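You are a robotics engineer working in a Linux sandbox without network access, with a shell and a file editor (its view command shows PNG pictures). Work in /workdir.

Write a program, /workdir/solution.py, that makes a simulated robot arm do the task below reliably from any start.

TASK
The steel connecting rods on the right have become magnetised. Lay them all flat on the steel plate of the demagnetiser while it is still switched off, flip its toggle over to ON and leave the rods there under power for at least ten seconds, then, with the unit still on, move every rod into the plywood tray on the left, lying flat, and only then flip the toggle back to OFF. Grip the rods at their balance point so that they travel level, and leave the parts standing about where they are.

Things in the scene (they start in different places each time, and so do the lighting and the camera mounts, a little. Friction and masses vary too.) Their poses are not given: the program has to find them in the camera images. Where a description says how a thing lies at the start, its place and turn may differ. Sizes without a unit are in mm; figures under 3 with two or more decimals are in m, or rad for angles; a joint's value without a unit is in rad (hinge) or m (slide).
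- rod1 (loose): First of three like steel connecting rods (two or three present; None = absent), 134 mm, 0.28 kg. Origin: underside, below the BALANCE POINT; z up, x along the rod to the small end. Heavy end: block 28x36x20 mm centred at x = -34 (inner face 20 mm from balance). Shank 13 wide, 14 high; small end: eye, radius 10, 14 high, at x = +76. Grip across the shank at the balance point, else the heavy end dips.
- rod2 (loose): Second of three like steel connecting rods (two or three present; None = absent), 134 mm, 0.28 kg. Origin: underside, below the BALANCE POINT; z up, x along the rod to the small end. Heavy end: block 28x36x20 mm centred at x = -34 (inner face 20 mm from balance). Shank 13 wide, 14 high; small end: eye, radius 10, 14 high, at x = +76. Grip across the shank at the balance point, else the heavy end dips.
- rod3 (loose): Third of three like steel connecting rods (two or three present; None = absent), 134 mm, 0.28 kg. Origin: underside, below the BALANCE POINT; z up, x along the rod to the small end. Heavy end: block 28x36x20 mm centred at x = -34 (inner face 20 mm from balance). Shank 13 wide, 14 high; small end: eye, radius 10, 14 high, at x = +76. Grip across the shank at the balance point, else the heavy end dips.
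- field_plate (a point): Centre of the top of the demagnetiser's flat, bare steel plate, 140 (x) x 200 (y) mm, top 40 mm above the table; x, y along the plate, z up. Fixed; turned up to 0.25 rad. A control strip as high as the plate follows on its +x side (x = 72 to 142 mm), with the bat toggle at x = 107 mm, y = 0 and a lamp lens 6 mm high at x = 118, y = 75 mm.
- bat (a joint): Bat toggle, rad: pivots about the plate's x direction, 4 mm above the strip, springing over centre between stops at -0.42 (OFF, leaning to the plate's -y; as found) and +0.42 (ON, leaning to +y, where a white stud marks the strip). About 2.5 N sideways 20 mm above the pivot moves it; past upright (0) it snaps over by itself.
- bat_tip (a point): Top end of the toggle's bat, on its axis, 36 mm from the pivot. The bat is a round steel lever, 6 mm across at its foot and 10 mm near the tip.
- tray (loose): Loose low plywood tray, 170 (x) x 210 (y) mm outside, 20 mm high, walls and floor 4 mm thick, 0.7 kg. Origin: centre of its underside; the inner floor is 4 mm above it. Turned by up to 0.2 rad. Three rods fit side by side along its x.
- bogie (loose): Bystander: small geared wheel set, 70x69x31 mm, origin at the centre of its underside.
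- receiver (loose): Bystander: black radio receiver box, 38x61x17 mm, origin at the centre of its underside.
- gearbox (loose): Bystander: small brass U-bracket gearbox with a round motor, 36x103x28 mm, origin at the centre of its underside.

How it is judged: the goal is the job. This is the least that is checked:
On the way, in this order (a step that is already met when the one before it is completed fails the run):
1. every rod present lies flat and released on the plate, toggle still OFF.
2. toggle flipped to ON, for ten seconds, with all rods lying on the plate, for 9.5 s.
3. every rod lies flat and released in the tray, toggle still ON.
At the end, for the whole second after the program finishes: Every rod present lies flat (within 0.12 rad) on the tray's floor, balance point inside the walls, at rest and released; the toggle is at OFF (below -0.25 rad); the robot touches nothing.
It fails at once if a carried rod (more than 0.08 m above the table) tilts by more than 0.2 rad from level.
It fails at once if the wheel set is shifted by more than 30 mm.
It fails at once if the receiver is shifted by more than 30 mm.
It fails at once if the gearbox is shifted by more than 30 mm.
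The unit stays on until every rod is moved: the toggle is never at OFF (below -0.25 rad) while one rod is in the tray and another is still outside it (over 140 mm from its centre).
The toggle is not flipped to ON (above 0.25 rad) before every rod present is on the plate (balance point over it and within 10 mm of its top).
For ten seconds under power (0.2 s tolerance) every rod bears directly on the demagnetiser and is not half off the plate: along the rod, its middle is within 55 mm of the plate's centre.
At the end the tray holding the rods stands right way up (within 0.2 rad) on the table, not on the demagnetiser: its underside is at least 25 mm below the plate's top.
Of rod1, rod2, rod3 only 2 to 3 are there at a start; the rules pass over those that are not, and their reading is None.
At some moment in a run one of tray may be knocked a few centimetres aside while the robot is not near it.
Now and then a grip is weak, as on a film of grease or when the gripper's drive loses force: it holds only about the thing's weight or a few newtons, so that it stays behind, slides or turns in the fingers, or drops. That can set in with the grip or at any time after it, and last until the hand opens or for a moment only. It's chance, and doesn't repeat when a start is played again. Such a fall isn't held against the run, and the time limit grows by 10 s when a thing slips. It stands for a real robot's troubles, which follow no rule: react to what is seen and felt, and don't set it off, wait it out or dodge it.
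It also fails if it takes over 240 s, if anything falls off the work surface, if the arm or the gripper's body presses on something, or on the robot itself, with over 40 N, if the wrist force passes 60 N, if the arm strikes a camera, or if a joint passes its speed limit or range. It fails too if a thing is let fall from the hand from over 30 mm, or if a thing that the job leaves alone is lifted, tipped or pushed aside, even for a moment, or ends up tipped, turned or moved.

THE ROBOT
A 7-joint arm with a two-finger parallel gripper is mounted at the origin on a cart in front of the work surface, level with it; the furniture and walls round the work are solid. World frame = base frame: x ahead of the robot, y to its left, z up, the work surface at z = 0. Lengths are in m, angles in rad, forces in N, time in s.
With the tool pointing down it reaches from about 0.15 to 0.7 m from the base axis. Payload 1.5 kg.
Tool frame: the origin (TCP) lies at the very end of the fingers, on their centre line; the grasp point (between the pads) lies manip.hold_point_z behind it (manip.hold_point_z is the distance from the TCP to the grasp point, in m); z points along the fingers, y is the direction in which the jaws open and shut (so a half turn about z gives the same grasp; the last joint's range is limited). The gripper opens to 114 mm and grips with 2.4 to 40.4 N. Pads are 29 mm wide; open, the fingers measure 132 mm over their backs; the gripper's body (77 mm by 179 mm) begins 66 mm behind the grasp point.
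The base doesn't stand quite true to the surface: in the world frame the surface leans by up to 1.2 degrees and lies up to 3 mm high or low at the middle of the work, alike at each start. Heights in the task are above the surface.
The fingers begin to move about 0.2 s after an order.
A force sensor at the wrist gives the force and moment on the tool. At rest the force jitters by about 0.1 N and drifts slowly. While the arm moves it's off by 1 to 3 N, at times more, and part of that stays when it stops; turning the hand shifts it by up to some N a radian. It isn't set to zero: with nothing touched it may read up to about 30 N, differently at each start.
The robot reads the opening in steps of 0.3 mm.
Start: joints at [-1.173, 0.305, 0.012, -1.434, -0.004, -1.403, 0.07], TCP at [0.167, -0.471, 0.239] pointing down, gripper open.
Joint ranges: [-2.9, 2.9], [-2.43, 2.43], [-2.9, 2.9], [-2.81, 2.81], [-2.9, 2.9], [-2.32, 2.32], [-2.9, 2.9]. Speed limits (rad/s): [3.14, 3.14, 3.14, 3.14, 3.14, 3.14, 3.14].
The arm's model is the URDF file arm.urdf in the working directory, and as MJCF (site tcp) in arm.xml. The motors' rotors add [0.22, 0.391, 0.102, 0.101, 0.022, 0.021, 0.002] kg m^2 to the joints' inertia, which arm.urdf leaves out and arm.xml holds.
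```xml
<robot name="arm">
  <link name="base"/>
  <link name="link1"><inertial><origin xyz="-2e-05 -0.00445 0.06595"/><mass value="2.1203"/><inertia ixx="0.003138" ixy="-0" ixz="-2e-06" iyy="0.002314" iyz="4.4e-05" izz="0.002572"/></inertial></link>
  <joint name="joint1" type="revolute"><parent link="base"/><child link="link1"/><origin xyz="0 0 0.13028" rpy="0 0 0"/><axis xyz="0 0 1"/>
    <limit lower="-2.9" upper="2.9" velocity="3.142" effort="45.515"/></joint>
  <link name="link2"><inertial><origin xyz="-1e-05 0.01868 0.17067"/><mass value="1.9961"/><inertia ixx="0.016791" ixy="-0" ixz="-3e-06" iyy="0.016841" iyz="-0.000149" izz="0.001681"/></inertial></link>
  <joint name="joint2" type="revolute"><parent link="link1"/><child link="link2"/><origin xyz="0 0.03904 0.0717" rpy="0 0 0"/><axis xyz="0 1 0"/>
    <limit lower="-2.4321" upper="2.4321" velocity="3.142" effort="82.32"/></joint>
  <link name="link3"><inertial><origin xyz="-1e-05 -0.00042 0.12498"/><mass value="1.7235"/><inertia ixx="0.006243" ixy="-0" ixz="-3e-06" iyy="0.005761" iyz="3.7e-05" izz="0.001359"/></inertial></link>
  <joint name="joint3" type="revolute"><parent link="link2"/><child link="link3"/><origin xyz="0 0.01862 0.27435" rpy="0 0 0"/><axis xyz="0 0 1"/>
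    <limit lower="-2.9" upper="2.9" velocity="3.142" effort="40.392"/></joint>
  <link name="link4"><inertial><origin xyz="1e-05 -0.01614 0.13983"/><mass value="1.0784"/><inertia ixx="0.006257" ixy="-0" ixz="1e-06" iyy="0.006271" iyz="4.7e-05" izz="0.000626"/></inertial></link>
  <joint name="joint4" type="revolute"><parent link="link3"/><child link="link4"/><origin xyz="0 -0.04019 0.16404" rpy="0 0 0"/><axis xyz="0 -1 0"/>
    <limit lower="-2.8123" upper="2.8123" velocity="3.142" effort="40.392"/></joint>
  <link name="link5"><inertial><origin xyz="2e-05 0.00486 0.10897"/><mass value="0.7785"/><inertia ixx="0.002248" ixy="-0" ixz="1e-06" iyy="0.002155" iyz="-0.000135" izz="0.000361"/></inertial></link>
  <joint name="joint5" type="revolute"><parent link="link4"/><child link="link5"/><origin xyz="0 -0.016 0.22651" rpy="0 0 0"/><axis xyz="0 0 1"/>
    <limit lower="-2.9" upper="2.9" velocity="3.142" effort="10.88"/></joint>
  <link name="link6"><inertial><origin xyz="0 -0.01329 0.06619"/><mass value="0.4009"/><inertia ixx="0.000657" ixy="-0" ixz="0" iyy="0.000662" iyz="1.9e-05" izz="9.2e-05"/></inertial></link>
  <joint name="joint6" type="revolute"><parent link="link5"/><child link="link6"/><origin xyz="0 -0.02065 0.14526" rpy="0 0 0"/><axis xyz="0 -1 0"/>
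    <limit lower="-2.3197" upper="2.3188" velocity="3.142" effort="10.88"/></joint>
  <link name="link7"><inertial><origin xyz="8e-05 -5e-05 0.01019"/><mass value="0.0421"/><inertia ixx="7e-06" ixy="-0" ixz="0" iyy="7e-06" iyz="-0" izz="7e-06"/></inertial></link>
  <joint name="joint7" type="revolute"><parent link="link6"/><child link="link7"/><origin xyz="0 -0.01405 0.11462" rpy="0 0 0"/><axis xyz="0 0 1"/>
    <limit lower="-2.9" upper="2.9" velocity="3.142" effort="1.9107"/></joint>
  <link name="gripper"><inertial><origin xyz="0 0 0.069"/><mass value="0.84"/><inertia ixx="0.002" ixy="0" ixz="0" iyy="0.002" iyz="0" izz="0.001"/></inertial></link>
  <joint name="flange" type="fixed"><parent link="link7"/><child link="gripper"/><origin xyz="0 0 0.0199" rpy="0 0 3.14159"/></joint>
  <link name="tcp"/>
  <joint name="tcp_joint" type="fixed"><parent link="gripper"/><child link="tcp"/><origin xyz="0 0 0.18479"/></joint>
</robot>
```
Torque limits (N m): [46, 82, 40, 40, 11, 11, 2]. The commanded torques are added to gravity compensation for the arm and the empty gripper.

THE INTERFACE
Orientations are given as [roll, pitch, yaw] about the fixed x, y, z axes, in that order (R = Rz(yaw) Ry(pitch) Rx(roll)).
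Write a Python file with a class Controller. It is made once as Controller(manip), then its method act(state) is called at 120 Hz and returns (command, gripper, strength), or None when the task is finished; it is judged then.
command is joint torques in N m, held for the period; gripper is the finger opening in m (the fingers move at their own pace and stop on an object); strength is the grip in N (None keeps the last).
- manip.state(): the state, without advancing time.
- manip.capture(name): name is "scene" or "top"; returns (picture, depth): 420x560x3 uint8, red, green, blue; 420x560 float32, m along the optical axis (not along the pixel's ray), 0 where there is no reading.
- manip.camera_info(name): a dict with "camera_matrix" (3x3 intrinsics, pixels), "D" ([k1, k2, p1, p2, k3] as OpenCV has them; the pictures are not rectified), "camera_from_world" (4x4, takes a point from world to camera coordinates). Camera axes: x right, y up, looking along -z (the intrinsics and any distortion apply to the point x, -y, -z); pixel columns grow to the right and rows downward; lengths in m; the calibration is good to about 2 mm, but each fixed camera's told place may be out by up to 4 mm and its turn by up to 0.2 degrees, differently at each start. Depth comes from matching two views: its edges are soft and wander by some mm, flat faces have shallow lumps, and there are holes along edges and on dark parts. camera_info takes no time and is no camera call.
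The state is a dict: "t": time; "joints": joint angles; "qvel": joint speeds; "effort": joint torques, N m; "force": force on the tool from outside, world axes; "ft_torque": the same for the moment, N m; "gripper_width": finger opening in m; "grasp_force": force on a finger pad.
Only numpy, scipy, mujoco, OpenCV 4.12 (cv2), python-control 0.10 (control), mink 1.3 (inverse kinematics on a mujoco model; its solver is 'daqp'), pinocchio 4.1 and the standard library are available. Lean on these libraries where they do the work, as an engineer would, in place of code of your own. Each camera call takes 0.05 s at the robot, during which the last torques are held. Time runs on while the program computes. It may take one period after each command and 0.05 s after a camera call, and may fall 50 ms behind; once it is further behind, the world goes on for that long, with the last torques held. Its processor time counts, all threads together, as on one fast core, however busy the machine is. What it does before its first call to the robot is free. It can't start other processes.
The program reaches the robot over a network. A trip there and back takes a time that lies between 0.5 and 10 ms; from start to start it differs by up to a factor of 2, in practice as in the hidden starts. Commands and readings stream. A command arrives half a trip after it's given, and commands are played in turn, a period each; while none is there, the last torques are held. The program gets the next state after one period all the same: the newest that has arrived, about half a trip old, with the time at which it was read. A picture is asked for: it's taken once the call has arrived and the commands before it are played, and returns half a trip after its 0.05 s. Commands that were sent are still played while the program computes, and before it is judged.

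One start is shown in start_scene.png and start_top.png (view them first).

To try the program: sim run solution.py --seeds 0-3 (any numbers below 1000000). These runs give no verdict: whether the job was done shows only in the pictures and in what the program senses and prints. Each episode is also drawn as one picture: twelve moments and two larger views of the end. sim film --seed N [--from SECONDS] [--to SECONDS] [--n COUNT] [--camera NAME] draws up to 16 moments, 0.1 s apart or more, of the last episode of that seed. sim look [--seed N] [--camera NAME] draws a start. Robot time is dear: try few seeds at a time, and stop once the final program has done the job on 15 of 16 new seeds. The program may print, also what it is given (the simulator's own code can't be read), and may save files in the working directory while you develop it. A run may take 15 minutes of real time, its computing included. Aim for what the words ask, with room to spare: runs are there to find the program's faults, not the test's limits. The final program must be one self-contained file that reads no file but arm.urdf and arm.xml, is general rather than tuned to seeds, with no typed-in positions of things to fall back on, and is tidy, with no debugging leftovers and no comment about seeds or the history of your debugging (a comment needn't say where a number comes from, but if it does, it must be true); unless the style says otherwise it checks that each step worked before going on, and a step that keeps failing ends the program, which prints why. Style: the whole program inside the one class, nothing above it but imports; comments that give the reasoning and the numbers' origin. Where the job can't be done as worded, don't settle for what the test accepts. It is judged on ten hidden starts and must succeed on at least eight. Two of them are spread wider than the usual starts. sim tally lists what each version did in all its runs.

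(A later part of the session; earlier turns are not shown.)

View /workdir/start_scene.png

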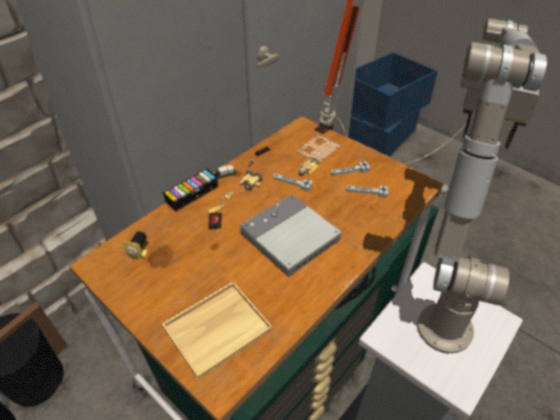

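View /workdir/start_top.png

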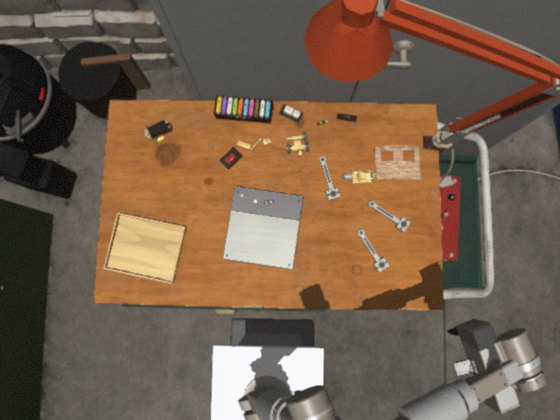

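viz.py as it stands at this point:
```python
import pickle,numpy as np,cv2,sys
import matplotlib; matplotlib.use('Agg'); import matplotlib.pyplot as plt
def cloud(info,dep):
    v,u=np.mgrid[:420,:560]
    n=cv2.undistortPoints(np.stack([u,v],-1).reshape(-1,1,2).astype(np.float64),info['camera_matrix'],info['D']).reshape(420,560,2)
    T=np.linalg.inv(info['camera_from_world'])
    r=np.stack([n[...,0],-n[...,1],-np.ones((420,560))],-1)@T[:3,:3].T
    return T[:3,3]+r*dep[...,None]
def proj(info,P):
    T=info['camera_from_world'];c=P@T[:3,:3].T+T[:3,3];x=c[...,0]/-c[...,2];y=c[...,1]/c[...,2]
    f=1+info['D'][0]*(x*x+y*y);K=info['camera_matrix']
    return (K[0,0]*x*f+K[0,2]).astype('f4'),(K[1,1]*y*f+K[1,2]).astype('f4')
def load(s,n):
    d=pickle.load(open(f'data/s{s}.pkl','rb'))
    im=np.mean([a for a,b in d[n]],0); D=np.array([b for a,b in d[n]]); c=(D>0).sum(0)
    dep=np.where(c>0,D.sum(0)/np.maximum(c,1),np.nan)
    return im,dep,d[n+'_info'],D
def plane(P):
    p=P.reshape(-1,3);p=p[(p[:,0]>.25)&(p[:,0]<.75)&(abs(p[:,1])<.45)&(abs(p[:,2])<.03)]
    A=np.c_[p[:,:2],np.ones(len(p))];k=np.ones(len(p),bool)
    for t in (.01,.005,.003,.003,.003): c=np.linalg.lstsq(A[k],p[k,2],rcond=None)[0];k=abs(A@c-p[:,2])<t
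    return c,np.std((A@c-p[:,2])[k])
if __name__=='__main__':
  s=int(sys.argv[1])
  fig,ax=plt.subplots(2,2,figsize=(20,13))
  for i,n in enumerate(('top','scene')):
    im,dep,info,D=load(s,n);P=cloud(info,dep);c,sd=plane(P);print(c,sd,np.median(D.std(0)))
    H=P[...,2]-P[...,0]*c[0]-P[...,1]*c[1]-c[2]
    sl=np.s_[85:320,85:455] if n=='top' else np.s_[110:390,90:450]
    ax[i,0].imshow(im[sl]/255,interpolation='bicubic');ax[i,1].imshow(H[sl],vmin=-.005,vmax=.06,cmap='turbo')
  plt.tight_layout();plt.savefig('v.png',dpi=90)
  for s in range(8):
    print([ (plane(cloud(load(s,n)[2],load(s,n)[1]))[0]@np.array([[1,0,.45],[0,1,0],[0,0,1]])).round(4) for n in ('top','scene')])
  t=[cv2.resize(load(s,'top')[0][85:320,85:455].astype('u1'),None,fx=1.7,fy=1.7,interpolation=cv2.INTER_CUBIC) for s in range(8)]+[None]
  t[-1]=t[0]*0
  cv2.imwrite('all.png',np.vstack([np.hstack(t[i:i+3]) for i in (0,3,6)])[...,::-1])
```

```bash
cd /workdir; cat > solution.py <<'E'
from collections import deque
from itertools import product
from types import SimpleNamespace

import cv2
import mink
import mujoco
import numpy as np
from scipy import ndimage, optimize
from scipy.spatial.transform import Rotation


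class Controller:
    """Demagnetises the connecting rods: plate, ON, wait, tray, OFF.

    The job is a generator that yields one command per period. It runs as
    look - move one rod - look, so each step is checked by the next picture and
    a rod that slipped is simply found and fetched again.

    Places are (x, y, height above the table). A hand pose is that plus yaw
    and pitch of the tool's x axis, which lies along a gripped rod.
    """

    class Failure(Exception):
        """A step that keeps failing; ends the program."""

    DT = 1 / 120

    # Sizes from the task description, m.
    PLATE_HALF = np.array([0.070, 0.100])
    UNIT_HALF = np.array([0.106, 0.100])  # plate and control strip, x = -70..142 mm
    UNIT_X = 0.036                        # their common centre
    PLATE_TOP = 0.040
    BAT_X, BAT_PIVOT = 0.107, 0.044
    LAMP = np.array([0.118, 0.075, 0.046])
    TRAY_HALF = np.array([0.085, 0.105])
    TRAY_RIM, TRAY_BOARD = 0.020, 0.004
    BORE = np.array([-0.034, 0.0, 0.020])  # top centre of the heavy end
    EYE = np.array([0.076, 0.0, 0.014])    # top centre of the small end
    ROD_MIDDLE = 0.019                     # the rod spans x = -48..86 mm
    ROD_WEIGHT = 0.28 * 9.81

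    # Rods lie along x of plate and tray. This pitch leaves 20 mm between heavy
    # ends and over 25 mm to the plate's edges and the tray's walls.
    SLOT_PITCH = 0.056
    # The pads end 5.5 mm short of the heavy end; aiming 1.5 mm further from it
    # leaves more room for camera error and costs only 0.004 N m of balance.
    GRIP_X = 0.0015
    OPENING = 0.038     # 12 mm of play on either side of the shank
    GRIP_FORCE = 40.0   # solid steel: no reason to hold it gently
    CARRY_HEIGHT = 0.068   # clears rods lying on the plate (60 mm)
    TRAVEL_HEIGHT = 0.120  # the empty hand clears the bat (80 mm)

    # Joint servo. Damping is limited by the network delay acting on the bare
    # rotors inside the gears' backlash.
    KP = np.array([450.0, 750.0, 240.0, 300.0, 40.0, 40.0, 6.0])
    KD = np.array([15.0, 26.0, 7.0, 8.0, 0.8, 0.8, 0.04])
    KI = 4.0 * KP
    # Joint friction, read off torque-speed plots of test moves. The extra
    # friction of joints 2 and 4 is put down to their gravity load.
    DRY = np.array([0.85, 1.5, 0.75, 0.75, 0.24, 0.26, 0.055])
    DRY_PER_LOAD = 0.13
    VISCOUS = np.array([1.3, 2.0, 1.3, 1.3, 0.9, 0.9, 0.2])

    # Plan-view maps cover the arm's reach in front of the base.
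    CELL = 0.003  # about one pixel of the top camera
    MAP_CORNER = np.array([0.12, -0.69])
    MAP_SHAPE = (220, 460)

    def __init__(self, manip):
        cv2.setNumThreads(1)
        self.manip = manip
        self.model = mujoco.MjModel.from_xml_path("arm.xml")
        self.data = mujoco.MjData(self.model)
        self.reference = mink.Configuration(self.model)
        self.tool_task = mink.FrameTask("tcp", "site", 1.0, 0.3)
        # Holding joint 3 uses up the redundancy and keeps the elbow up.
        self.elbow_task = mink.PostureTask(self.model, [0, 0, 0.3, 0, 0, 0, 0])
        self.limits = [mink.ConfigurationLimit(self.model, min_distance_from_limits=0.08)]
        self.grid = self.MAP_CORNER + self.CELL * np.moveaxis(np.indices(self.MAP_SHAPE), 0, -1)
        self._make_rod_template()
        self.top, self.scene = self._camera("top"), self._camera("scene")

        self.state = None
        self.pose = self.home = None
        self.speed = np.zeros(7)
        self.integral = np.zeros(7)
        self.wrenches = deque(maxlen=60)
        self.opening = self.OPENING
        self.holding = False
        self.table = self.plate = self.tray = self.clearance = None
        self.rods = []
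        self.count = None
        self.job = self._job()

    def act(self, state):
        self.state = state
        self.wrenches.append(np.r_[state["force"], state["ft_torque"]])
        try:
            return next(self.job), self.opening, self.GRIP_FORCE
        except StopIteration:
            self._say("job done")
        except self.Failure as why:
            self._say(f"giving up: {why}")
        return None

    def _say(self, text):
        print(f"{self.state['t']:6.1f} s  {text}")

    # ------------------------------------------------------------------ job

    def _job(self):
        self._survey()
        self.reference.update(self.state["joints"])
        self.elbow_task.set_target(self.state["joints"])
        self.home = self._measured_pose()
        self.pose = self.home.copy()
        yield from self._look()
        self.count = len(self.rods)
        self.lamp_off = self._lamp_colour()
        self._say(f"{self.count} rods found")
        yield from self._touch_off()

        yield from self._move_all("plate")
        yield from self._switch(on=True)
        # Counted from when the lamp was seen lit, so the rods get a little more.
        yield from self._wait(10.0)
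        yield from self._look()
        yield from self._move_all("tray")
        yield from self._switch(on=False)
        if not all(self._lies_on(rod, "tray") for rod in self.rods):
            raise self.Failure("a rod no longer lies flat in the tray")

    def _touch_off(self):
        """The cameras give the table's height only to some mm: feel the plate."""
        self.opening = 0.0
        above = np.r_[self.plate[:2], self.PLATE_TOP + 0.02, self._hand_yaws(self.plate)[0], 0]
        yield from self._travel(above)
        if not (yield from self._feel([0, 0, -0.035])):
            raise self.Failure("the plate is not where it was seen")
        error = self._measured_pose()[2] - self.PLATE_TOP
        self.table[2] += error
        self.pose[2] -= error
        yield from self._move_to_height(self.TRAVEL_HEIGHT)

    def _move_all(self, goal):
        """Move rods until a picture shows them all lying flat on the goal."""
        for _ in range(self.count + 5):  # five spare tries
            if self._lamp_lit() != (goal == "tray"):
                raise self.Failure("the toggle has been knocked over")
            if all(self._lies_on(rod, goal) for rod in self.rods):
                break
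            rod, slot = self._choose(goal)
            grip_x = yield from self._pick(rod)
            if grip_x is not None:
                yield from self._deliver(rod, grip_x, goal, slot)
            yield from self._look()
        if not all(self._lies_on(rod, goal) for rod in self.rods):
            raise self.Failure(f"could not lay every rod flat on the {goal}")
        self._say(f"all rods lie on the {goal}")

    def _goal(self, goal):
        """Pose, half size of the usable area and height of plate or tray."""
        if goal == "plate":
            return self.plate, self.PLATE_HALF, self.PLATE_TOP
        return self.tray, self.TRAY_HALF - self.TRAY_BOARD, self.TRAY_BOARD

    def _lies_on(self, rod, goal):
        frame, half, height = self._goal(goal)
        ends = self._to_local(frame, self._rod_points(rod, [self.BORE, self.EYE]))
        return bool((np.abs(ends) < half).all() and abs(rod.pitch) < 0.04
                    and abs(rod.height - height) < 0.003)

    def _choose(self, goal):
        """The next rod and its slot (y in the goal's frame).

        Rods travel from right to left, so taking the nearest rod to the
        leftmost free slot avoids carrying one over another. A rod that has
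        fallen across the slots is straightened first.
        """
        frame = self._goal(goal)[0]
        slots = self.SLOT_PITCH * (np.array([1, 0, -1]) if self.count == 3 else np.array([0.65, -0.65]))

        def blocked(rod):
            x, y = self._to_local(frame, self._rod_points(rod, self.sole)).T
            return ((np.abs(y - slots[:, None]) < 0.026) & (np.abs(x) < 0.075)).any(axis=1)

        todo = [rod for rod in self.rods if not self._lies_on(rod, goal) or blocked(rod).sum() > 1]
        for rod in sorted(todo, key=lambda r: np.linalg.norm(r.pose[:2] - frame[:2])):
            taken = np.any([blocked(other) for other in self.rods if other is not rod], axis=0)
            if not taken.all():
                return rod, slots[np.argmin(taken)]
        raise self.Failure(f"no free place on the {goal}")

    def _switch(self, on):
        """Push the bat over with the back of the shut fingers; the lamp tells if it worked."""
        side = 1 if on else -1
        for attempt in range(3):
            self.opening = 0.0
            # The fingertips pass 22 mm above the pivot. They start 15 mm clear of the
            # leaning bat and go on until it is felt to be against its far stop.
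            start, end = self._to_world(self.plate, [[self.BAT_X, -side * 0.044],
                                                     [self.BAT_X, side * 0.003 * attempt]])
            yaw = self._hand_yaws(np.r_[start, self.plate[2]])[0]
            yield from self._travel(np.r_[start, self.BAT_PIVOT + 0.022, yaw, 0])
            yield from self._feel(np.r_[end - start, 0], force=6.0)
            yield from self._move(self.pose + np.r_[0.2 * (start - end), 0, 0, 0])
            yield from self._look()
            if self._lamp_lit() == on:
                self._say("switched " + ("ON" if on else "OFF"))
                return
        raise self.Failure("the toggle does not go over")

    # ------------------------------------------------------- handling a rod

    def _pick(self, rod):
        """Grip and lift the rod; returns where along it the hand is, or None."""
        grip_x, opening = self._plan_grip(rod)
        yaw = self._hand_yaws(rod.pose)[0]
        sense = np.sign(np.cos(yaw - rod.pose[2]))
        self.opening = opening
        for attempt in range(3):
            hover, sole = self._rod_points(rod, [[grip_x, 0, 0.024], [grip_x, 0, 0.002]])
            hover_pose = np.r_[hover, yaw, sense * rod.pitch]
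            yield from (self._move(hover_pose) if attempt else self._travel(hover_pose))
            if (yield from self._feel(sole - hover)):
                yield from self._move_to_height(self._measured_pose()[2] + 0.0015)
            tare = yield from self._weigh()
            yield from self._fingers(0.0)
            if self._shank_held():
                self.holding = True
                yield from self._move_to_height(self.pose[2] + 0.008)
                load = (yield from self._weigh()) - tare
                self._say(f"load {load.round(3)} off {1000*sense*(load[4]*np.cos(yaw)-load[3]*np.sin(yaw))/self.ROD_WEIGHT:.1f} w {self.state['gripper_width']:.4f}")
                if self._shank_held():
                    return grip_x
            width = self.state["gripper_width"]
            self._say(f"no good grip (fingers {1000 * width:.0f} mm apart)")
            if self.holding:
                yield from self._feel([0, 0, -0.008])
            yield from self._release(opening)
            if width < 0.017:
                break
            grip_x += 0.004  # the pads caught the heavy end
        return None

    def _plan_grip(self, rod):
        """Place along the shank and opening at which the fingers come down beside it freely."""
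        others = [other for other in self.rods if other is not rod]

        def obstruction(grip):
            grip_x, opening = grip
            # The fingers (29 x 9 mm) with a 4 mm margin.
            fingers = self._rod_points(rod, [
                [grip_x + x, side * (opening / 2 + y), 0.005] for x, y, side in
                product(np.linspace(-0.018, 0.018, 9), np.linspace(0, 0.013, 6), (-1, 1))])
            return np.sum(self._ground(fingers, others) > fingers[:, 2])

        return min(product(self.GRIP_X + np.array([0, 0.005, 0.010]), (self.OPENING, 0.030, 0.023)),
                   key=obstruction)

    def _shank_held(self):
        return 0.010 < self.state["gripper_width"] < 0.017

    def _deliver(self, rod, grip_x, goal, slot):
        """Carry the gripped rod to its slot, set it down by feel and let go."""
        def lost():
            return not self._shank_held()

        middle = (self.ROD_MIDDLE - grip_x) * np.sign(np.cos(self.pose[3] - rod.pose[2]))
        raised = np.r_[self.pose[:2], max(self.CARRY_HEIGHT, self.pose[2]), self.pose[3], 0]
        yield from self._move(raised, stop=lost)
        for _ in range(3):
            frame, _, height = self._goal(goal)
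            centre = self._to_world(frame, [0, slot])
            ends = [np.r_[self._to_world(np.r_[centre, yaw], [-middle, 0]), self.CARRY_HEIGHT, yaw, 0]
                    for yaw in self._hand_yaws(np.r_[centre, frame[2]])]
            yield from self._follow(self._plan_carry(ends), 0.35, lost)
            if lost() or goal == "plate" or not (yield from self._tray_moved()):
                break
            self._say("the tray has moved; following it")
        yield from self._move_to_height(height + 0.012, stop=lost)
        if lost():
            self._say("the rod slipped out of the fingers")
            self.holding = False
            return
        yield from self._feel([0, 0, -0.018], force=5.0, speed=0.015)
        yield from self._release(0.030)

    def _release(self, opening):
        self.holding = False
        yield from self._fingers(opening)

    def _plan_carry(self, ends):
        """The best of a fan of curves to either end pose: short, well clear of the
        bat, and as little as possible over things that a slipping rod would hit."""
        s = np.linspace(0, 1, 25)
        axis = np.linspace(-0.04, 0.08, 7)[:, None, None]
        bat = self._to_world(self.plate, [self.BAT_X, 0])
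        start = self.pose.copy()

        def curve(end, bow, lead):
            step = end - start
            bend = np.array([-bow * step[1], bow * step[0], 0, lead * step[3], 0])
            return lambda u: start + np.multiply.outer(u, step) + np.multiply.outer(u * (1 - u), bend)

        def cost(path):
            poses = path(s)
            points = poses[:, :2] + axis * np.c_[np.cos(poses[:, 3]), np.sin(poses[:, 3])]
            risk = 4 * np.clip(1 - self._read_map(self.clearance, points) / 0.04, 0, 1)
            risk += 300 * np.clip(1 - np.linalg.norm(points - bat, axis=-1) / 0.065, 0, 1) ** 2
            return np.sum(np.linalg.norm(np.diff(points, axis=1), axis=-1) * (1 + risk[:, 1:]))

        return min((curve(*c) for c in product(ends, np.linspace(-1.2, 1.2, 9), (-1, 0, 1))), key=cost)

    # --------------------------------------------------------------- motion

    def _hand_yaws(self, frame):
        """Hand yaws along the frame's x axis that joint 7 can reach, easiest first."""
        # Joint 7 is mid-range at the start, and the hand swings round with the base.
        neutral = self.home[3] + np.arctan2(frame[1], frame[0]) - np.arctan2(self.home[1], self.home[0])
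        turn = (frame[2] - neutral + np.pi / 2) % np.pi - np.pi / 2
        return [neutral + t for t in (turn, turn - np.copysign(np.pi, turn)) if abs(t) < 2.4]

    def _measured_pose(self):
        self.data.qpos[:] = self.state["joints"]
        mujoco.mj_kinematics(self.model, self.data)
        x, y, z = self.data.site("tcp").xpos
        axis = self.data.site("tcp").xmat[::3]
        return np.array([x, y, z - self.table @ [x, y, 1], np.arctan2(axis[1], axis[0]), np.arcsin(axis[2])])

    def _servo(self):
        """Torques for one period that lead the hand along self.pose."""
        x, y, height, yaw, pitch = self.pose
        lean = Rotation.from_rotvec([self.table[1], -self.table[0], 0])
        turn = lean * Rotation.from_euler("xyz", [np.pi, -pitch, yaw])
        self.tool_task.set_target(mink.SE3.from_rotation_and_translation(
            mink.SO3.from_matrix(turn.as_matrix()), np.array([x, y, height + self.table @ [x, y, 1]])))
        speed = mink.solve_ik(self.reference, [self.tool_task, self.elbow_task], self.DT, "daqp",
                              damping=1e-6, limits=self.limits)
        speed /= max(1.0, np.abs(speed).max() / 2.4)  # three quarters of the speed limit
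        self.reference.integrate_inplace(speed, self.DT)
        acceleration = np.clip((speed - self.speed) / self.DT, -8, 8)
        self.speed = speed

        gravity = self._inverse_dynamics(0, 0)
        torque = self._inverse_dynamics(speed, acceleration) - gravity + self._payload_torque()
        torque += (self.DRY + self.DRY_PER_LOAD * np.abs(gravity)) * np.tanh(speed / 0.008)
        torque += self.VISCOUS * speed
        # Readings and commands together lag the reference by about 1.5 periods.
        error = self.reference.q - 1.5 * self.DT * speed - self.state["joints"]
        # The dead band keeps the integrator from hunting against stiction.
        self.integral += self.KI * self.DT * (error - np.clip(error, -3e-4, 3e-4))
        self.integral = np.clip(self.integral, -3 * self.DRY, 3 * self.DRY)
        return torque + self.KP * error + self.KD * (speed - self.state["qvel"]) + self.integral

    def _inverse_dynamics(self, speed, acceleration):
        data, torque = self.reference.data, np.zeros(7)
        data.qvel[:], data.qacc[:] = speed, acceleration
        mujoco.mj_comVel(self.model, data)
        mujoco.mj_rne(self.model, data, 1, torque)
        return torque

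    def _payload_torque(self):
        jacobian = np.zeros((3, 7))
        mujoco.mj_jacSite(self.model, self.reference.data, jacobian, None, self.model.site("tcp").id)
        return jacobian[2] * self.ROD_WEIGHT * self.holding

    def _wait(self, seconds):
        for _ in range(round(seconds / self.DT)):
            yield self._servo()

    def _stand(self):
        """Stop and leave the arm to its joints' friction, as the servo pauses for pictures."""
        yield from self._wait(0.2)
        self.integral[:] = 0
        yield self._payload_torque()

    def _follow(self, path, speed, stop=None):
        """Run path(0..1) with minimum jerk and the given top speed; brake if stop() says so."""
        rates = np.diff(path(np.linspace(0, 1, 21)), axis=0) * 20
        length, turn = np.linalg.norm(rates[:, :3], axis=1).max(), np.abs(rates[:, 3:]).max()
        # Minimum jerk peaks at 1.875 L/T and 5.77 L/T^2; allowed are 1.5 m/s^2 and 1.5 rad/s.
        duration = max(0.3, 1.875 * length / speed, np.sqrt(5.77 * length / 1.5), 1.875 * turn / 1.5)
        u, pace = 0.0, 1.0
        while u < 1 and pace > 0:
            if pace < 1 or (stop and stop()):
                pace -= self.DT / 0.2
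            u = min(1.0, u + max(pace, 0) * self.DT / duration)
            self.pose = path(u ** 3 * (10 - 15 * u + 6 * u * u))
            yield self._servo()

    def _move(self, goal, stop=None):
        start = self.pose.copy()
        yield from self._follow(lambda u: start + np.multiply.outer(u, goal - start), 0.25, stop)

    def _move_to_height(self, height, stop=None):
        yield from self._move(np.r_[self.pose[:2], height, self.pose[3:]], stop)

    def _travel(self, goal):
        """Empty hand: straight up, round the base in an arc, straight down."""
        if self.pose[2] < self.TRAVEL_HEIGHT - 0.001:
            yield from self._move_to_height(self.TRAVEL_HEIGHT)
        start, end = (np.r_[np.hypot(p[0], p[1]), np.arctan2(p[1], p[0]), max(p[2], self.TRAVEL_HEIGHT), p[3:]]
                      for p in (self.pose, goal))

        def arc(u):
            p = start + np.multiply.outer(u, end - start)
            p[..., 0], p[..., 1] = p[..., 0] * np.cos(p[..., 1]), p[..., 0] * np.sin(p[..., 1])
            return p

        yield from self._follow(arc, 0.6)
        if goal[2] < self.TRAVEL_HEIGHT:
            yield from self._move(goal)

    def _wrench(self, samples):
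        return np.mean(list(self.wrenches)[-samples:], axis=0)

    def _weigh(self):
        yield from self._wait(0.5)
        return self._wrench(40)

    def _feel(self, step, force=4.0, speed=0.025):
        """Creep by step; True if stopped by the given force. The sensor is zeroed just before."""
        yield from self._wait(0.25)
        tare = self._wrench(15)
        length = np.linalg.norm(step)
        direction = np.asarray(step) / length
        gone = pace = 0.0
        while gone < length:
            if (tare - self._wrench(3))[:3] @ direction > force:
                self.pose[:3] += direction * ((self._measured_pose() - self.pose)[:3] @ direction)
                return True
            pace = min(speed, pace + 0.2 * self.DT)
            gone += pace * self.DT
            self.pose[:3] += direction * pace * self.DT
            yield self._servo()
        return False

    def _fingers(self, opening):
        """Order an opening and wait until the fingers have started (0.2 s) and stopped again."""
        self.opening = opening
        yield from self._wait(0.3)
        for _ in range(12):
            width = self.state["gripper_width"]
            yield from self._wait(0.15)
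            if abs(self.state["gripper_width"] - width) < 0.0005:
                break

    # ------------------------------------------------------------- geometry

    @staticmethod
    def _to_world(frame, points):
        """x, y of points given in a frame (x, y, yaw)."""
        c, s = np.cos(frame[2]), np.sin(frame[2])
        return np.asarray(points)[..., :2] @ [[c, s], [-s, c]] + frame[:2]

    @staticmethod
    def _to_local(frame, points):
        c, s = np.cos(frame[2]), np.sin(frame[2])
        return (np.asarray(points)[..., :2] - frame[:2]) @ [[c, -s], [s, c]]

    @staticmethod
    def _rod_points(rod, points):
        turn = Rotation.from_euler("yz", [-rod.pitch, rod.pose[2]])
        return turn.apply(points) + np.r_[rod.pose[:2], rod.height]

    def _rod_thickness(self, points):
        """Height of a rod over points of its own x-y plane, 0 beside it."""
        x, y = points[..., 0], np.abs(points[..., 1])
        block = (np.abs(x - self.BORE[0]) <= 0.014) & (y <= 0.018)
        shank = (x > self.BORE[0]) & (x < self.EYE[0]) & (y <= 0.0065)
        eye = np.hypot(x - self.EYE[0], y) <= 0.010
        return np.where(block, self.BORE[2], self.EYE[2] * (shank | eye))

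    def _ground(self, points, rods=()):
        """Height of the known things under points: table, tray, demagnetiser and given rods."""
        inset = (self.TRAY_HALF - np.abs(self._to_local(self.tray, points))).min(axis=-1)
        on_unit = (np.abs(self._to_local(self.plate, points) - [self.UNIT_X, 0]) < self.UNIT_HALF).all(axis=-1)
        ground = np.select([on_unit, inset > self.TRAY_BOARD, inset > 0],
                           [self.PLATE_TOP, self.TRAY_BOARD, self.TRAY_RIM])
        for rod in rods:
            local = self._to_local(rod.pose, points) / [np.cos(rod.pitch), 1]
            thickness = self._rod_thickness(local)
            top = rod.height + local[..., 0] * np.sin(rod.pitch) + thickness
            ground = np.maximum(ground, top * (thickness > 0))
        return ground

    def _read_map(self, plan, points):
        cells = np.moveaxis((points - self.MAP_CORNER) / self.CELL, -1, 0)
        return ndimage.map_coordinates(plan, cells, order=1, mode="nearest")

    # -------------------------------------------------------------- cameras

    def _camera(self, name):
        info = self.manip.camera_info(name)
        matrix, distortion = np.array(info["camera_matrix"]), np.array(info["D"])
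        pose = np.linalg.inv(info["camera_from_world"])
        axes = pose[:3, :3] * [1, -1, -1]  # OpenCV's camera axes
        pixels = np.dstack(np.meshgrid(np.arange(560.0), np.arange(420.0)))
        ideal = cv2.undistortPoints(pixels.reshape(-1, 1, 2), matrix, distortion).reshape(pixels.shape)
        rays = (ideal @ axes[:, :2].T + axes[:, 2]).astype(np.float32)
        return SimpleNamespace(name=name, matrix=matrix, distortion=distortion, axes=axes,
                               origin=pose[:3, 3].copy(), rays=rays, table=None)

    def _capture(self, cam, frames):
        """Average some frames into cam.colour and cam.height (above the table, NaN if unknown)."""
        pictures, depths = zip(*(self.manip.capture(cam.name) for _ in range(frames)))
        readings = np.count_nonzero(depths, axis=0)
        depth = np.sum(depths, axis=0) / np.where(readings, readings, np.nan)
        points = cam.origin + cam.rays * depth[..., None]
        if cam.table is None:
            cam.table = self._fit_table(points[::3, ::3].reshape(-1, 3))
        cam.colour = np.mean(pictures, axis=0, dtype=np.float32)
        cam.height = points[..., 2] - points[..., :2] @ cam.table[:2] - cam.table[2]

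    @staticmethod
    def _fit_table(points):
        """z = a x + b y + c through the points near z = 0 within reach, beyond the cart."""
        points = points[(points[:, 0] > 0.2) & (np.hypot(points[:, 0], points[:, 1]) < 0.8)]
        design, plane = np.c_[points[:, :2], np.ones(len(points))], np.zeros(3)
        for band in (0.025, 0.010, 0.005, 0.003, 0.003):
            near = np.abs(design @ plane - points[:, 2]) < band
            plane = np.linalg.lstsq(design[near], points[near, 2], rcond=None)[0]
        return plane

    @staticmethod
    def _sample(cam, image, points, height):
        """The image's values at a 2-D array of places (x, y) at the given height."""
        z = points @ cam.table[:2] + cam.table[2] + height
        seen = (np.dstack([points, z]) - cam.origin) @ cam.axes
        x, y = seen[..., 0] / seen[..., 2], seen[..., 1] / seen[..., 2]
        # Written out because cv2.projectPoints also builds a Jacobian, too slow for whole maps.
        k1, k2, p1, p2, k3 = cam.distortion
        r2 = x * x + y * y
        gain = 1 + r2 * (k1 + r2 * (k2 + r2 * k3)) + 2 * (p1 * y + p2 * x)
        u = cam.matrix[0, 0] * (x * gain + p2 * r2) + cam.matrix[0, 2]
        v = cam.matrix[1, 1] * (y * gain + p1 * r2) + cam.matrix[1, 2]
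        return cv2.remap(np.asarray(image, np.float32), u.astype(np.float32), v.astype(np.float32),
                         cv2.INTER_LINEAR, borderMode=cv2.BORDER_REPLICATE)

    @staticmethod
    def _along_ray(cam, point, height, new_height):
        """Where the line of sight through a place passes another height."""
        above = cam.origin[2] - cam.table @ [*point, 1]
        return cam.origin[:2] + (point - cam.origin[:2]) * (above - new_height) / (above - height)

    def _survey(self):
        """Find table and plate with both cameras, whose errors are independent, and average."""
        cams, plates = (self.top, self.scene), []
        for cam in cams:
            self._capture(cam, 4)
            plates.append(self._find_plate(cam))
        if np.linalg.norm(plates[0][:2] - plates[1][:2]) > 0.025:
            raise self.Failure("the cameras disagree on where the plate is")
        self.plate = np.mean(plates, axis=0)
        for cam, plate in zip(cams, plates):
            cam.origin[:2] += self.plate[:2] - plate[:2]
        self.table = (self.top.table + self.scene.table) / 2

    def _look(self):
        """From the start pose, which is out of both cameras' way, find tray, rods and clutter."""
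        yield from self._travel(self.home)
        for _ in range(3):
            yield from self._stand()
            for cam in (self.top, self.scene):
                self._capture(cam, 3)
                cam.tray = self._find_tray(cam)
            if self.top.tray is None:
                continue
            self.tray = self.top.tray
            rods = self._find_rods()
            if len(rods) >= (self.count or 2):
                self.rods = rods
                self._map_clutter()
                return
        raise self.Failure("the tray or a rod cannot be seen")

    def _tray_moved(self):
        """Check the tray once more from the side, as the hand above it blocks the top camera."""
        yield from self._stand()
        self._capture(self.scene, 2)
        tray = self._find_tray(self.scene)
        if tray is None or self.scene.tray is None:
            return False
        change = tray - self.scene.tray
        if np.linalg.norm(change[:2]) < 0.004 and abs(change[2]) < 0.04:
            return False
        self.tray, self.scene.tray = self.tray + change, tray
        return True

    def _map_clutter(self):
        """Distance to the nearest loose thing or table edge."""
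        ground = self._ground(self.grid)
        relief = self._sample(self.top, self.top.height, self.grid, ground) - ground
        clutter = ndimage.binary_opening(~((relief > -0.03) & (relief < 0.008)))
        self.clearance = ndimage.distance_transform_edt(~clutter) * self.CELL

    def _lamp_colour(self):
        spot = self.LAMP[:2] + np.dstack(np.meshgrid(*[np.linspace(-0.003, 0.003, 5)] * 2))
        return self._sample(self.top, self.top.colour, self._to_world(self.plate, spot), self.LAMP[2]).mean(axis=(0, 1))

    def _lamp_lit(self):
        return np.linalg.norm(self._lamp_colour() - self.lamp_off) > 25

    # ------------------------------------------------------- plate and tray

    def _find_plate(self, cam):
        """The unit is the big block 40 mm high; in blue, its plate outshines all around it."""
        height = self._sample(cam, cam.height, self.grid, self.PLATE_TOP)
        unit = self._match_rectangle(np.where(np.abs(height - self.PLATE_TOP) < 0.012, 1, -1), self.UNIT_HALF)
        guess = np.r_[self._to_world(unit, [-self.UNIT_X, 0]), unit[2]]
        plate = self._fit_edges(cam, cam.colour[..., 2], guess, self.PLATE_HALF, self.PLATE_TOP, self.PLATE_TOP)
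        if plate is None:
            raise self.Failure("the demagnetiser cannot be seen")
        return plate

    def _find_tray(self, cam):
        """Plywood has more green per red than the orange bench, in light and shade alike."""
        pale = cam.colour[..., 1] / (cam.colour[..., 0] + 1)
        height = self._sample(cam, cam.height, self.grid, self.TRAY_RIM / 2)
        plan = self._sample(cam, pale, self.grid, self.TRAY_RIM / 2)
        bench = np.median(plan[np.abs(height) < 0.003])
        # Plywood reads about 1.5 times the bench. What the arm hides counts neither way.
        votes = np.where((plan > 1.22 * bench) & (np.abs(height) < 0.03), 1, -1) * ~(height > 0.055)
        guess = self._match_rectangle(votes, self.TRAY_HALF)
        return self._fit_edges(cam, np.minimum(pale, 1.4 * bench), guess, self.TRAY_HALF, 0.0, self.TRAY_RIM)

    def _match_rectangle(self, votes, half):
        """Rough pose of the rectangle that covers the most votes of a plan-view map."""
        patch = self.CELL * (np.moveaxis(np.indices((101, 101)), 0, -1) - 50)
        matches = []
        for yaw in np.linspace(-0.7, 0.7, 21):
            mask = (np.abs(self._to_local([0, 0, yaw], patch)) < half).all(axis=-1)
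            score = cv2.filter2D(votes.astype(np.float32), -1, mask.astype(np.float32))
            cell = np.unravel_index(score.argmax(), score.shape)
            matches.append((score[cell], *self.grid[cell], yaw))
        return np.array(max(matches)[1:])

    def _fit_edges(self, cam, image, pose, half, bottom, top):
        """Fit a box's outline to where the image falls off outwards; None if it doesn't fit."""
        normals = np.repeat([[1, 0], [-1, 0], [0, 1], [0, -1]], 24, axis=0)
        outline = half * (normals + normals[:, ::-1] * np.tile(np.linspace(-0.85, 0.85, 24), 4)[:, None])
        for reach in (0.016, 0.008):
            across = np.arange(-reach, reach, 0.0005)
            # A wall that faces the camera is outlined by its foot, the others by their top.
            facing = np.sum((self._to_local(pose, cam.origin) - outline) * normals, axis=1) > 0
            height = np.where(facing, bottom, top)[:, None]
            lines = self._to_world(pose, outline[:, None] + normals[:, None] * across[:, None])
            fall = -ndimage.gaussian_filter1d(self._sample(cam, image, lines, height), 3, axis=1, order=1)
            hidden = (self._sample(cam, cam.height, lines, height) > top + 0.015).any(axis=1)
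            seen = ~hidden & (fall.max(axis=1) > 0.15 * fall.max())
            edges = lines[np.arange(len(lines)), fall.argmax(axis=1)]
            fit = optimize.least_squares(
                lambda p: seen * np.sum((self._to_local(p, edges) - outline) * normals, axis=1),
                pose, loss="cauchy", f_scale=0.002, x_scale=[1, 1, 10], gtol=1e-12)
            pose = fit.x
        # Both directions must be pinned down, each by half a side's worth of points.
        agree = seen & (np.abs(fit.fun) < 0.003)
        return pose if agree.reshape(2, -1).sum(axis=1).min() >= 12 else None

    # ----------------------------------------------------------------- rods

    def _make_rod_template(self):
        """A rod from above. Steel on steel has hardly an outline, but the two bores and the
        shank's groove are dark on any ground. Their sizes are measured in the pictures."""
        points = np.moveaxis(np.mgrid[-52:91, -22:23], 0, -1) / 1000
        x, y = points[..., 0], points[..., 1]
        marks = ((np.hypot(x - self.BORE[0], y) < 0.009) | (np.hypot(x - self.EYE[0], y) < 0.005)
                 | ((x > 0.004) & (x < 0.058) & (np.abs(y) < 0.0025)))
        body = self._rod_thickness(points) > 0
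        coarse = (np.indices(body.shape) % 2 == 0).all(axis=0)
        used = ndimage.binary_dilation(body, iterations=2) & coarse
        self.mark_points = points[used] - self.BORE[:2]
        self.marks = ndimage.gaussian_filter(marks.astype(float), 2.2)[used]  # the camera's blur
        self.marks -= self.marks.mean()
        self.marks /= np.linalg.norm(self.marks)
        # The underside, less a margin so that a rod beside a wall isn't taken to lie on it.
        sole = points[ndimage.binary_erosion(body, iterations=3) & coarse]
        self.sole = np.c_[sole, np.zeros(len(sole))]

    def _find_rods(self):
        """Try the template round every dark spot that stands as high as a heavy end."""
        cam = self.top
        # In red, bench, plywood and steel are all bright; the logarithm evens out shadows.
        dark = cv2.morphologyEx(np.log(cam.colour[..., 0] + 20), cv2.MORPH_BLACKHAT,
                                cv2.getStructuringElement(cv2.MORPH_ELLIPSE, (11, 11)))
        ground = ndimage.grey_opening(self._ground(self.grid), 5)
        level = ground + self.BORE[2]
        plan = self._sample(cam, dark, self.grid, level)
        spots = cv2.GaussianBlur(plan, None, 1.5) - cv2.GaussianBlur(plan, None, 3.5)
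        low = self._sample(cam, cam.height, self.grid, level) < ndimage.minimum_filter(ground, 11) + 0.007
        peaks = (spots == ndimage.maximum_filter(spots, 7)) & (spots > 0.06) & ~low
        peaks &= self._is_steel(self._sample(cam, cv2.blur(cam.colour, (5, 5)), self.grid, level))
        matches = [self._match_rod(dark, spot, height) for spot, height in zip(self.grid[peaks], level[peaks])]

        found = []
        for match in sorted(filter(None, matches), key=lambda m: -m.score):
            if all(np.linalg.norm(match.bore + match.eye - m.bore - m.eye) > 0.03 for m in found):
                found.append(match)
        found = found[:self.count or 3]
        # Where rods cross, the one that has moved since the last look is on top.
        found.sort(key=lambda m: min((np.linalg.norm(m.eye - r.match.eye) for r in self.rods), default=0))
        rods = []
        for match in found:
            rods.append(self._rest_rod(match, rods))
        return rods

    @staticmethod
    def _is_steel(colour):
        """Grey and not black, allowing for tinted light."""
        return (colour.min(axis=-1) > 0.65 * colour.max(axis=-1)) & (colour.max(axis=-1) > 50)

    def _match_rod(self, dark, spot, height):
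        """Correlate the template, its bore near the spot. A sloping rod looks shorter."""
        def places(x, y, yaw, scale):
            along, across = self.mark_points[:, 0] * scale, self.mark_points[:, 1]
            c, s = np.cos(yaw), np.sin(yaw)
            return np.dstack([x + c * along - s * across, y + s * along + c * across])

        def score(*pose):
            seen = self._sample(self.top, dark, places(*pose), height)
            seen -= seen.mean(axis=1, keepdims=True)
            return seen @ self.marks / (np.linalg.norm(seen, axis=1) + 1e-6)

        tries = np.array(list(product(np.arange(0, 2 * np.pi, 0.06), (1.0, 0.85))))
        scores = score(*spot, tries[:, :1], tries[:, 1:])
        if scores.max() < 0.4:
            return None
        start = np.r_[spot, tries[scores.argmax()]]
        simplex = start + np.vstack([np.zeros(4), np.diag([0.002, 0.002, 0.03, -0.05])])
        fit = optimize.minimize(lambda p: -score(*p)[0], start, method="Nelder-Mead",
                                options={"initial_simplex": simplex, "xatol": 1e-3, "fatol": 1e-4})
        x, y, yaw, scale = fit.x
        steel = self._is_steel(self._sample(self.top, self.top.colour, places(*fit.x), height))[0, self.marks > 0]
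        if -fit.fun < 0.6 or steel.mean() < 0.85 or not 0.6 < scale < 1.15:
            return None
        eye = self._to_world(fit.x[:3], scale * (self.EYE - self.BORE))
        return SimpleNamespace(score=-fit.fun, bore=np.array([x, y]), eye=eye, height=height, steel=steel.mean(), scale=scale)

    def _rest_rod(self, match, others):
        """The pose on the lines of sight to bore and eye in which the rod rests on what is
        under it. It settles with its balance point lowest; depth decides close cases."""
        sights = (match.bore, match.eye)
        measured = self._sample(self.top, self.top.height, np.array([sights]), match.height)[0]

        def rest(pitch):
            shape = Rotation.from_euler("y", -pitch).apply(np.vstack([self.BORE, self.EYE, self.sole]))
            height = match.height - self.BORE[2]
            for _ in range(3):
                bore, eye = (self._along_ray(self.top, sight, match.height, height + z)
                             for sight, z in zip(sights, shape[:2, 2]))
                yaw = np.arctan2(*(eye - bore)[::-1])
                pose = np.r_[self._to_world(np.r_[bore, yaw], -shape[0]), yaw]
                height = np.max(self._ground(self._to_world(pose, shape[2:]), others) - shape[2:, 2])
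            misfit = np.nansum(np.abs(height + shape[:2, 2] - measured))
            return height + 0.15 * misfit, SimpleNamespace(pose=pose, height=height, pitch=pitch, match=match)

        return min(map(rest, 0.03 * np.arange(-22, 23)), key=lambda option: option[0])[1]
E
cat > off.py <<'E'
import pickle,numpy as np,cv2,time,sys
from solution import Controller
np.set_printoptions(precision=4,suppress=True,linewidth=160)
class M:
    def __init__(s,d): s.d=d;s.i=0
    def camera_info(s,n): return s.d[n+'_info']
    def capture(s,n): s.i+=1; return s.d[n][s.i%len(s.d[n])]
if __name__=='__main__':
  P=[]
  for s in range(8):
    d=pickle.load(open(f'data/s{s}.pkl','rb'));c=Controller(M(d));o=c.top.origin.copy()
    t=time.time();c._survey();t1=time.time()
    a,b=c._find_tray(c.top),c._find_tray(c.scene);c.tray=a;t2=time.time();c.count=9
    R=c._find_rods();t3=time.time()
    print(s,'plate',c.plate,'shift',(c.top.origin-o)[:2],'tray',a,b-a,'T',np.diff([t,t1,t2,t3]))
    for r in R:
        print('    ',r.pose,round(r.height,4),r.pitch,np.array([r.match.score,r.match.steel,r.match.scale]))
        g=np.moveaxis(np.mgrid[-60:100:.125,-30:30:.125],0,-1)/1000
        if r.match.score>.75:P.append(c._sample(c.top,c.top.colour,c._to_world(r.pose,g),np.where(g[...,0]<-.015,.02,.014)))
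  im=np.mean(P,0);b=(c._rod_thickness(g)>0).astype('u1');im2=im.copy();im2[b>cv2.erode(b,None)]=(0,255,0)
  cv2.imwrite('v.png',np.hstack([im,im2]).transpose(1,0,2)[...,::-1].astype('u1'))
E
OMP_NUM_THREADS=1 python off.py
```

View /workdir/v.png

```text
0 plate [ 0.477   0.068  -0.2447] shift [-0.0054  0.001 ] tray [0.4733 0.3495 0.0194] [ 0.0014 -0.003  -0.0049] T [0.1844 0.1583 0.8235]
     [ 0.4732 -0.4428  2.1019] 0.0 0.0 [0.9022 1.     1.0116]
     [ 0.4525 -0.1839 -1.404 ] 0.0 0.0 [0.8956 1.     0.9823]
     [ 0.5474 -0.1271  0.2696] 0.0 0.0 [0.8854 1.     0.9865]
     [0.1569 0.1162 1.6575] 0.0 0.0 [0.7161 1.     0.7725]
     [ 0.7741 -0.6849 -0.8311] 0.0 0.0 [0.6706 1.     0.8013]
     [ 0.7757 -0.5667 -1.2074] 0.0 0.0 [0.6548 0.9375 0.8656]
     [ 0.1631 -0.6384 -2.2596] 0.0 0.0 [0.638  1.     0.7866]
     [ 0.4497 -0.3997 -1.0549] 0.0162 0.06 [0.6247 1.     0.7874]
     [ 0.6642 -0.6304  1.9299] 0.0 0.0 [0.607  0.8594 0.8779]
1 plate [0.4094 0.0995 0.2249] shift [ 0.0011 -0.0002] tray [0.5349 0.4002 0.0188] [ 0.0004 -0.0023  0.0032] T [0.17   0.1632 0.626 ]
     [ 0.4047 -0.1127  0.1111] 0.0 0.0 [0.7463 1.     0.986 ]
     [ 0.5919 -0.3741  1.7406] 0.0 0.0 [0.6931 1.     1.009 ]
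     [ 0.6733 -0.6922 -1.6547] 0.0 0.0 [0.6366 1.     0.8011]
     [ 0.7765 -0.5601 -1.1955] 0.0 0.0 [0.636  0.9297 0.9084]
2 plate [ 0.4938  0.0042 -0.2033] shift [-0.0017  0.0014] tray [ 0.5743  0.2949 -0.0918] [ 0.0009 -0.0005  0.0035] T [0.182  0.1604 0.5831]
     [ 0.4485 -0.4749 -3.0976] 0.0 0.0 [0.8351 1.     0.9983]
     [ 0.4122 -0.2188  1.6681] 0.0 0.0 [0.8154 1.     0.9806]
     [ 0.4409 -0.3466  0.5292] 0.0 0.0 [0.8049 1.     0.9839]
     [ 0.7619 -0.693  -1.2771] 0.0 0.0 [0.6808 1.     0.9655]
     [ 0.6717 -0.6961 -1.6456] 0.0 0.0 [0.6425 1.     0.8449]
     [ 0.7798 -0.5613 -1.196 ] 0.0 0.0 [0.6237 0.9258 0.8938]
3 plate [0.4502 0.0875 0.0445] shift [0.0001 0.0021] tray [0.5055 0.3635 0.0927] [ 0.0014 -0.0036  0.0009] T [0.1672 0.1567 0.8285]
     [ 0.4262 -0.2952 -3.0125] 0.0 0.0 [0.8487 1.     1.0001]
     [ 0.4799 -0.4493  2.4386] 0.0 0.0 [0.8072 1.     1.0057]
     [ 0.7631 -0.6337  1.428 ] 0.0 0.0 [0.7252 1.     0.8537]
     [ 0.2548 -0.5108  3.1303] 0.0 0.0 [0.654  0.8984 0.8843]
     [ 0.6783 -0.7039 -1.6296] 0.0 0.0 [0.6368 1.     0.8491]
     [ 0.777  -0.5628 -1.1935] 0.014 0.0 [0.629  0.9219 0.9206]
     [ 0.6603 -0.6583 -1.3177] 0.02 0.0 [0.6199 1.     0.6747]
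     [ 0.2185 -0.5053 -3.1327] 0.014 0.0 [0.616  1.     0.8302]
     [ 0.2556 -0.0015 -1.5616] 0.0 0.0 [0.6152 0.8594 0.7374]
4 plate [ 0.527   0.0065 -0.2089] shift [0.0006 0.001 ] tray [0.4834 0.2737 0.1457] [ 0.001  -0.0032  0.0056] T [0.1666 0.1592 0.8388]
     [ 0.4055 -0.1676 -0.1258] 0.0 0.0 [0.8583 1.     0.985 ]
     [ 0.2516 -0.5012  3.0768] 0.0 0.0 [0.7605 0.8867 0.7638]
     [ 0.578  -0.3936  3.002 ] 0.0 0.0 [0.7046 1.     1.0029]
     [ 0.7733 -0.5643 -1.2102] 0.0 0.0 [0.6624 0.9375 0.915 ]
     [0.4538 0.3643 0.153 ] 0.0193 -0.03 [0.6271 0.8828 0.823 ]
     [ 0.6699 -0.696  -1.7015] 0.0 0.0 [0.6262 1.     0.8013]
5 plate [ 0.493   0.1102 -0.106 ] shift [0.0006 0.002 ] tray [ 0.4787  0.3807 -0.1822] [ 0.001  -0.0027  0.0049] T [0.1556 0.1473 0.5166]
     [ 0.5539 -0.2399 -1.0515] 0.0 0.0 [0.8393 1.     0.961 ]
     [ 0.6547 -0.6602 -1.4207] 0.0 0.0 [0.7333 1.     0.6571]
     [ 0.2539 -0.5023  3.1101] 0.0 0.0 [0.7273 0.8828 0.8133]
     [ 0.4126 -0.324  -0.1838] 0.0 0.0 [0.7018 1.     0.982 ]
6 plate [ 0.4962  0.0864 -0.0607] shift [0.0016 0.001 ] tray [0.4332 0.3767 0.0747] [ 0.0016 -0.0017 -0.0008] T [0.1547 0.1439 0.6944]
     [ 0.4798 -0.222  -0.5698] 0.0 0.0 [0.829  1.     0.7834]
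     [ 0.5836 -0.1064 -2.8044] 0.0 0.0 [0.7748 1.     1.005 ]
     [ 0.7646 -0.6989 -1.2701] 0.0 0.0 [0.7136 1.     0.9942]
     [ 0.2248 -0.6437 -0.5851] 0.0 0.0 [0.708  1.     0.8237]
     [ 0.5712  0.1434 -1.6604] 0.04 0.0 [0.6977 0.8828 0.9689]
     [ 0.675  -0.7023 -1.6312] 0.0 0.0 [0.6688 1.     0.8736]
     [ 0.365  -0.6155  0.0882] 0.0 0.0 [0.6635 1.     0.8121]
     [ 0.7834 -0.5632 -1.1695] 0.0 0.0 [0.6018 0.9297 0.9416]
7 plate [ 0.4406  0.1122 -0.1366] shift [-0.003   0.0014] tray [0.6104 0.3644 0.1213] [ 0.0018 -0.0031  0.0008] T [0.1528 0.1418 0.5538]
     [ 0.5601 -0.1292 -2.5681] 0.0 0.0 [0.8274 1.     0.9876]
     [ 0.4423 -0.2177  2.71  ] 0.0 0.0 [0.7876 1.     0.998 ]
     [ 0.2245 -0.657  -0.352 ] 0.0 0.0 [0.6661 1.     0.727 ]
     [ 0.766  -0.6871 -1.2966] 0.0 0.0 [0.6661 1.     0.9822]
     [ 0.6646 -0.6546 -1.3507] 0.0 0.0 [0.657  1.     0.6098]
     [ 0.7771 -0.5635 -1.213 ] 0.0 0.0 [0.6553 0.9492 0.8802]
```

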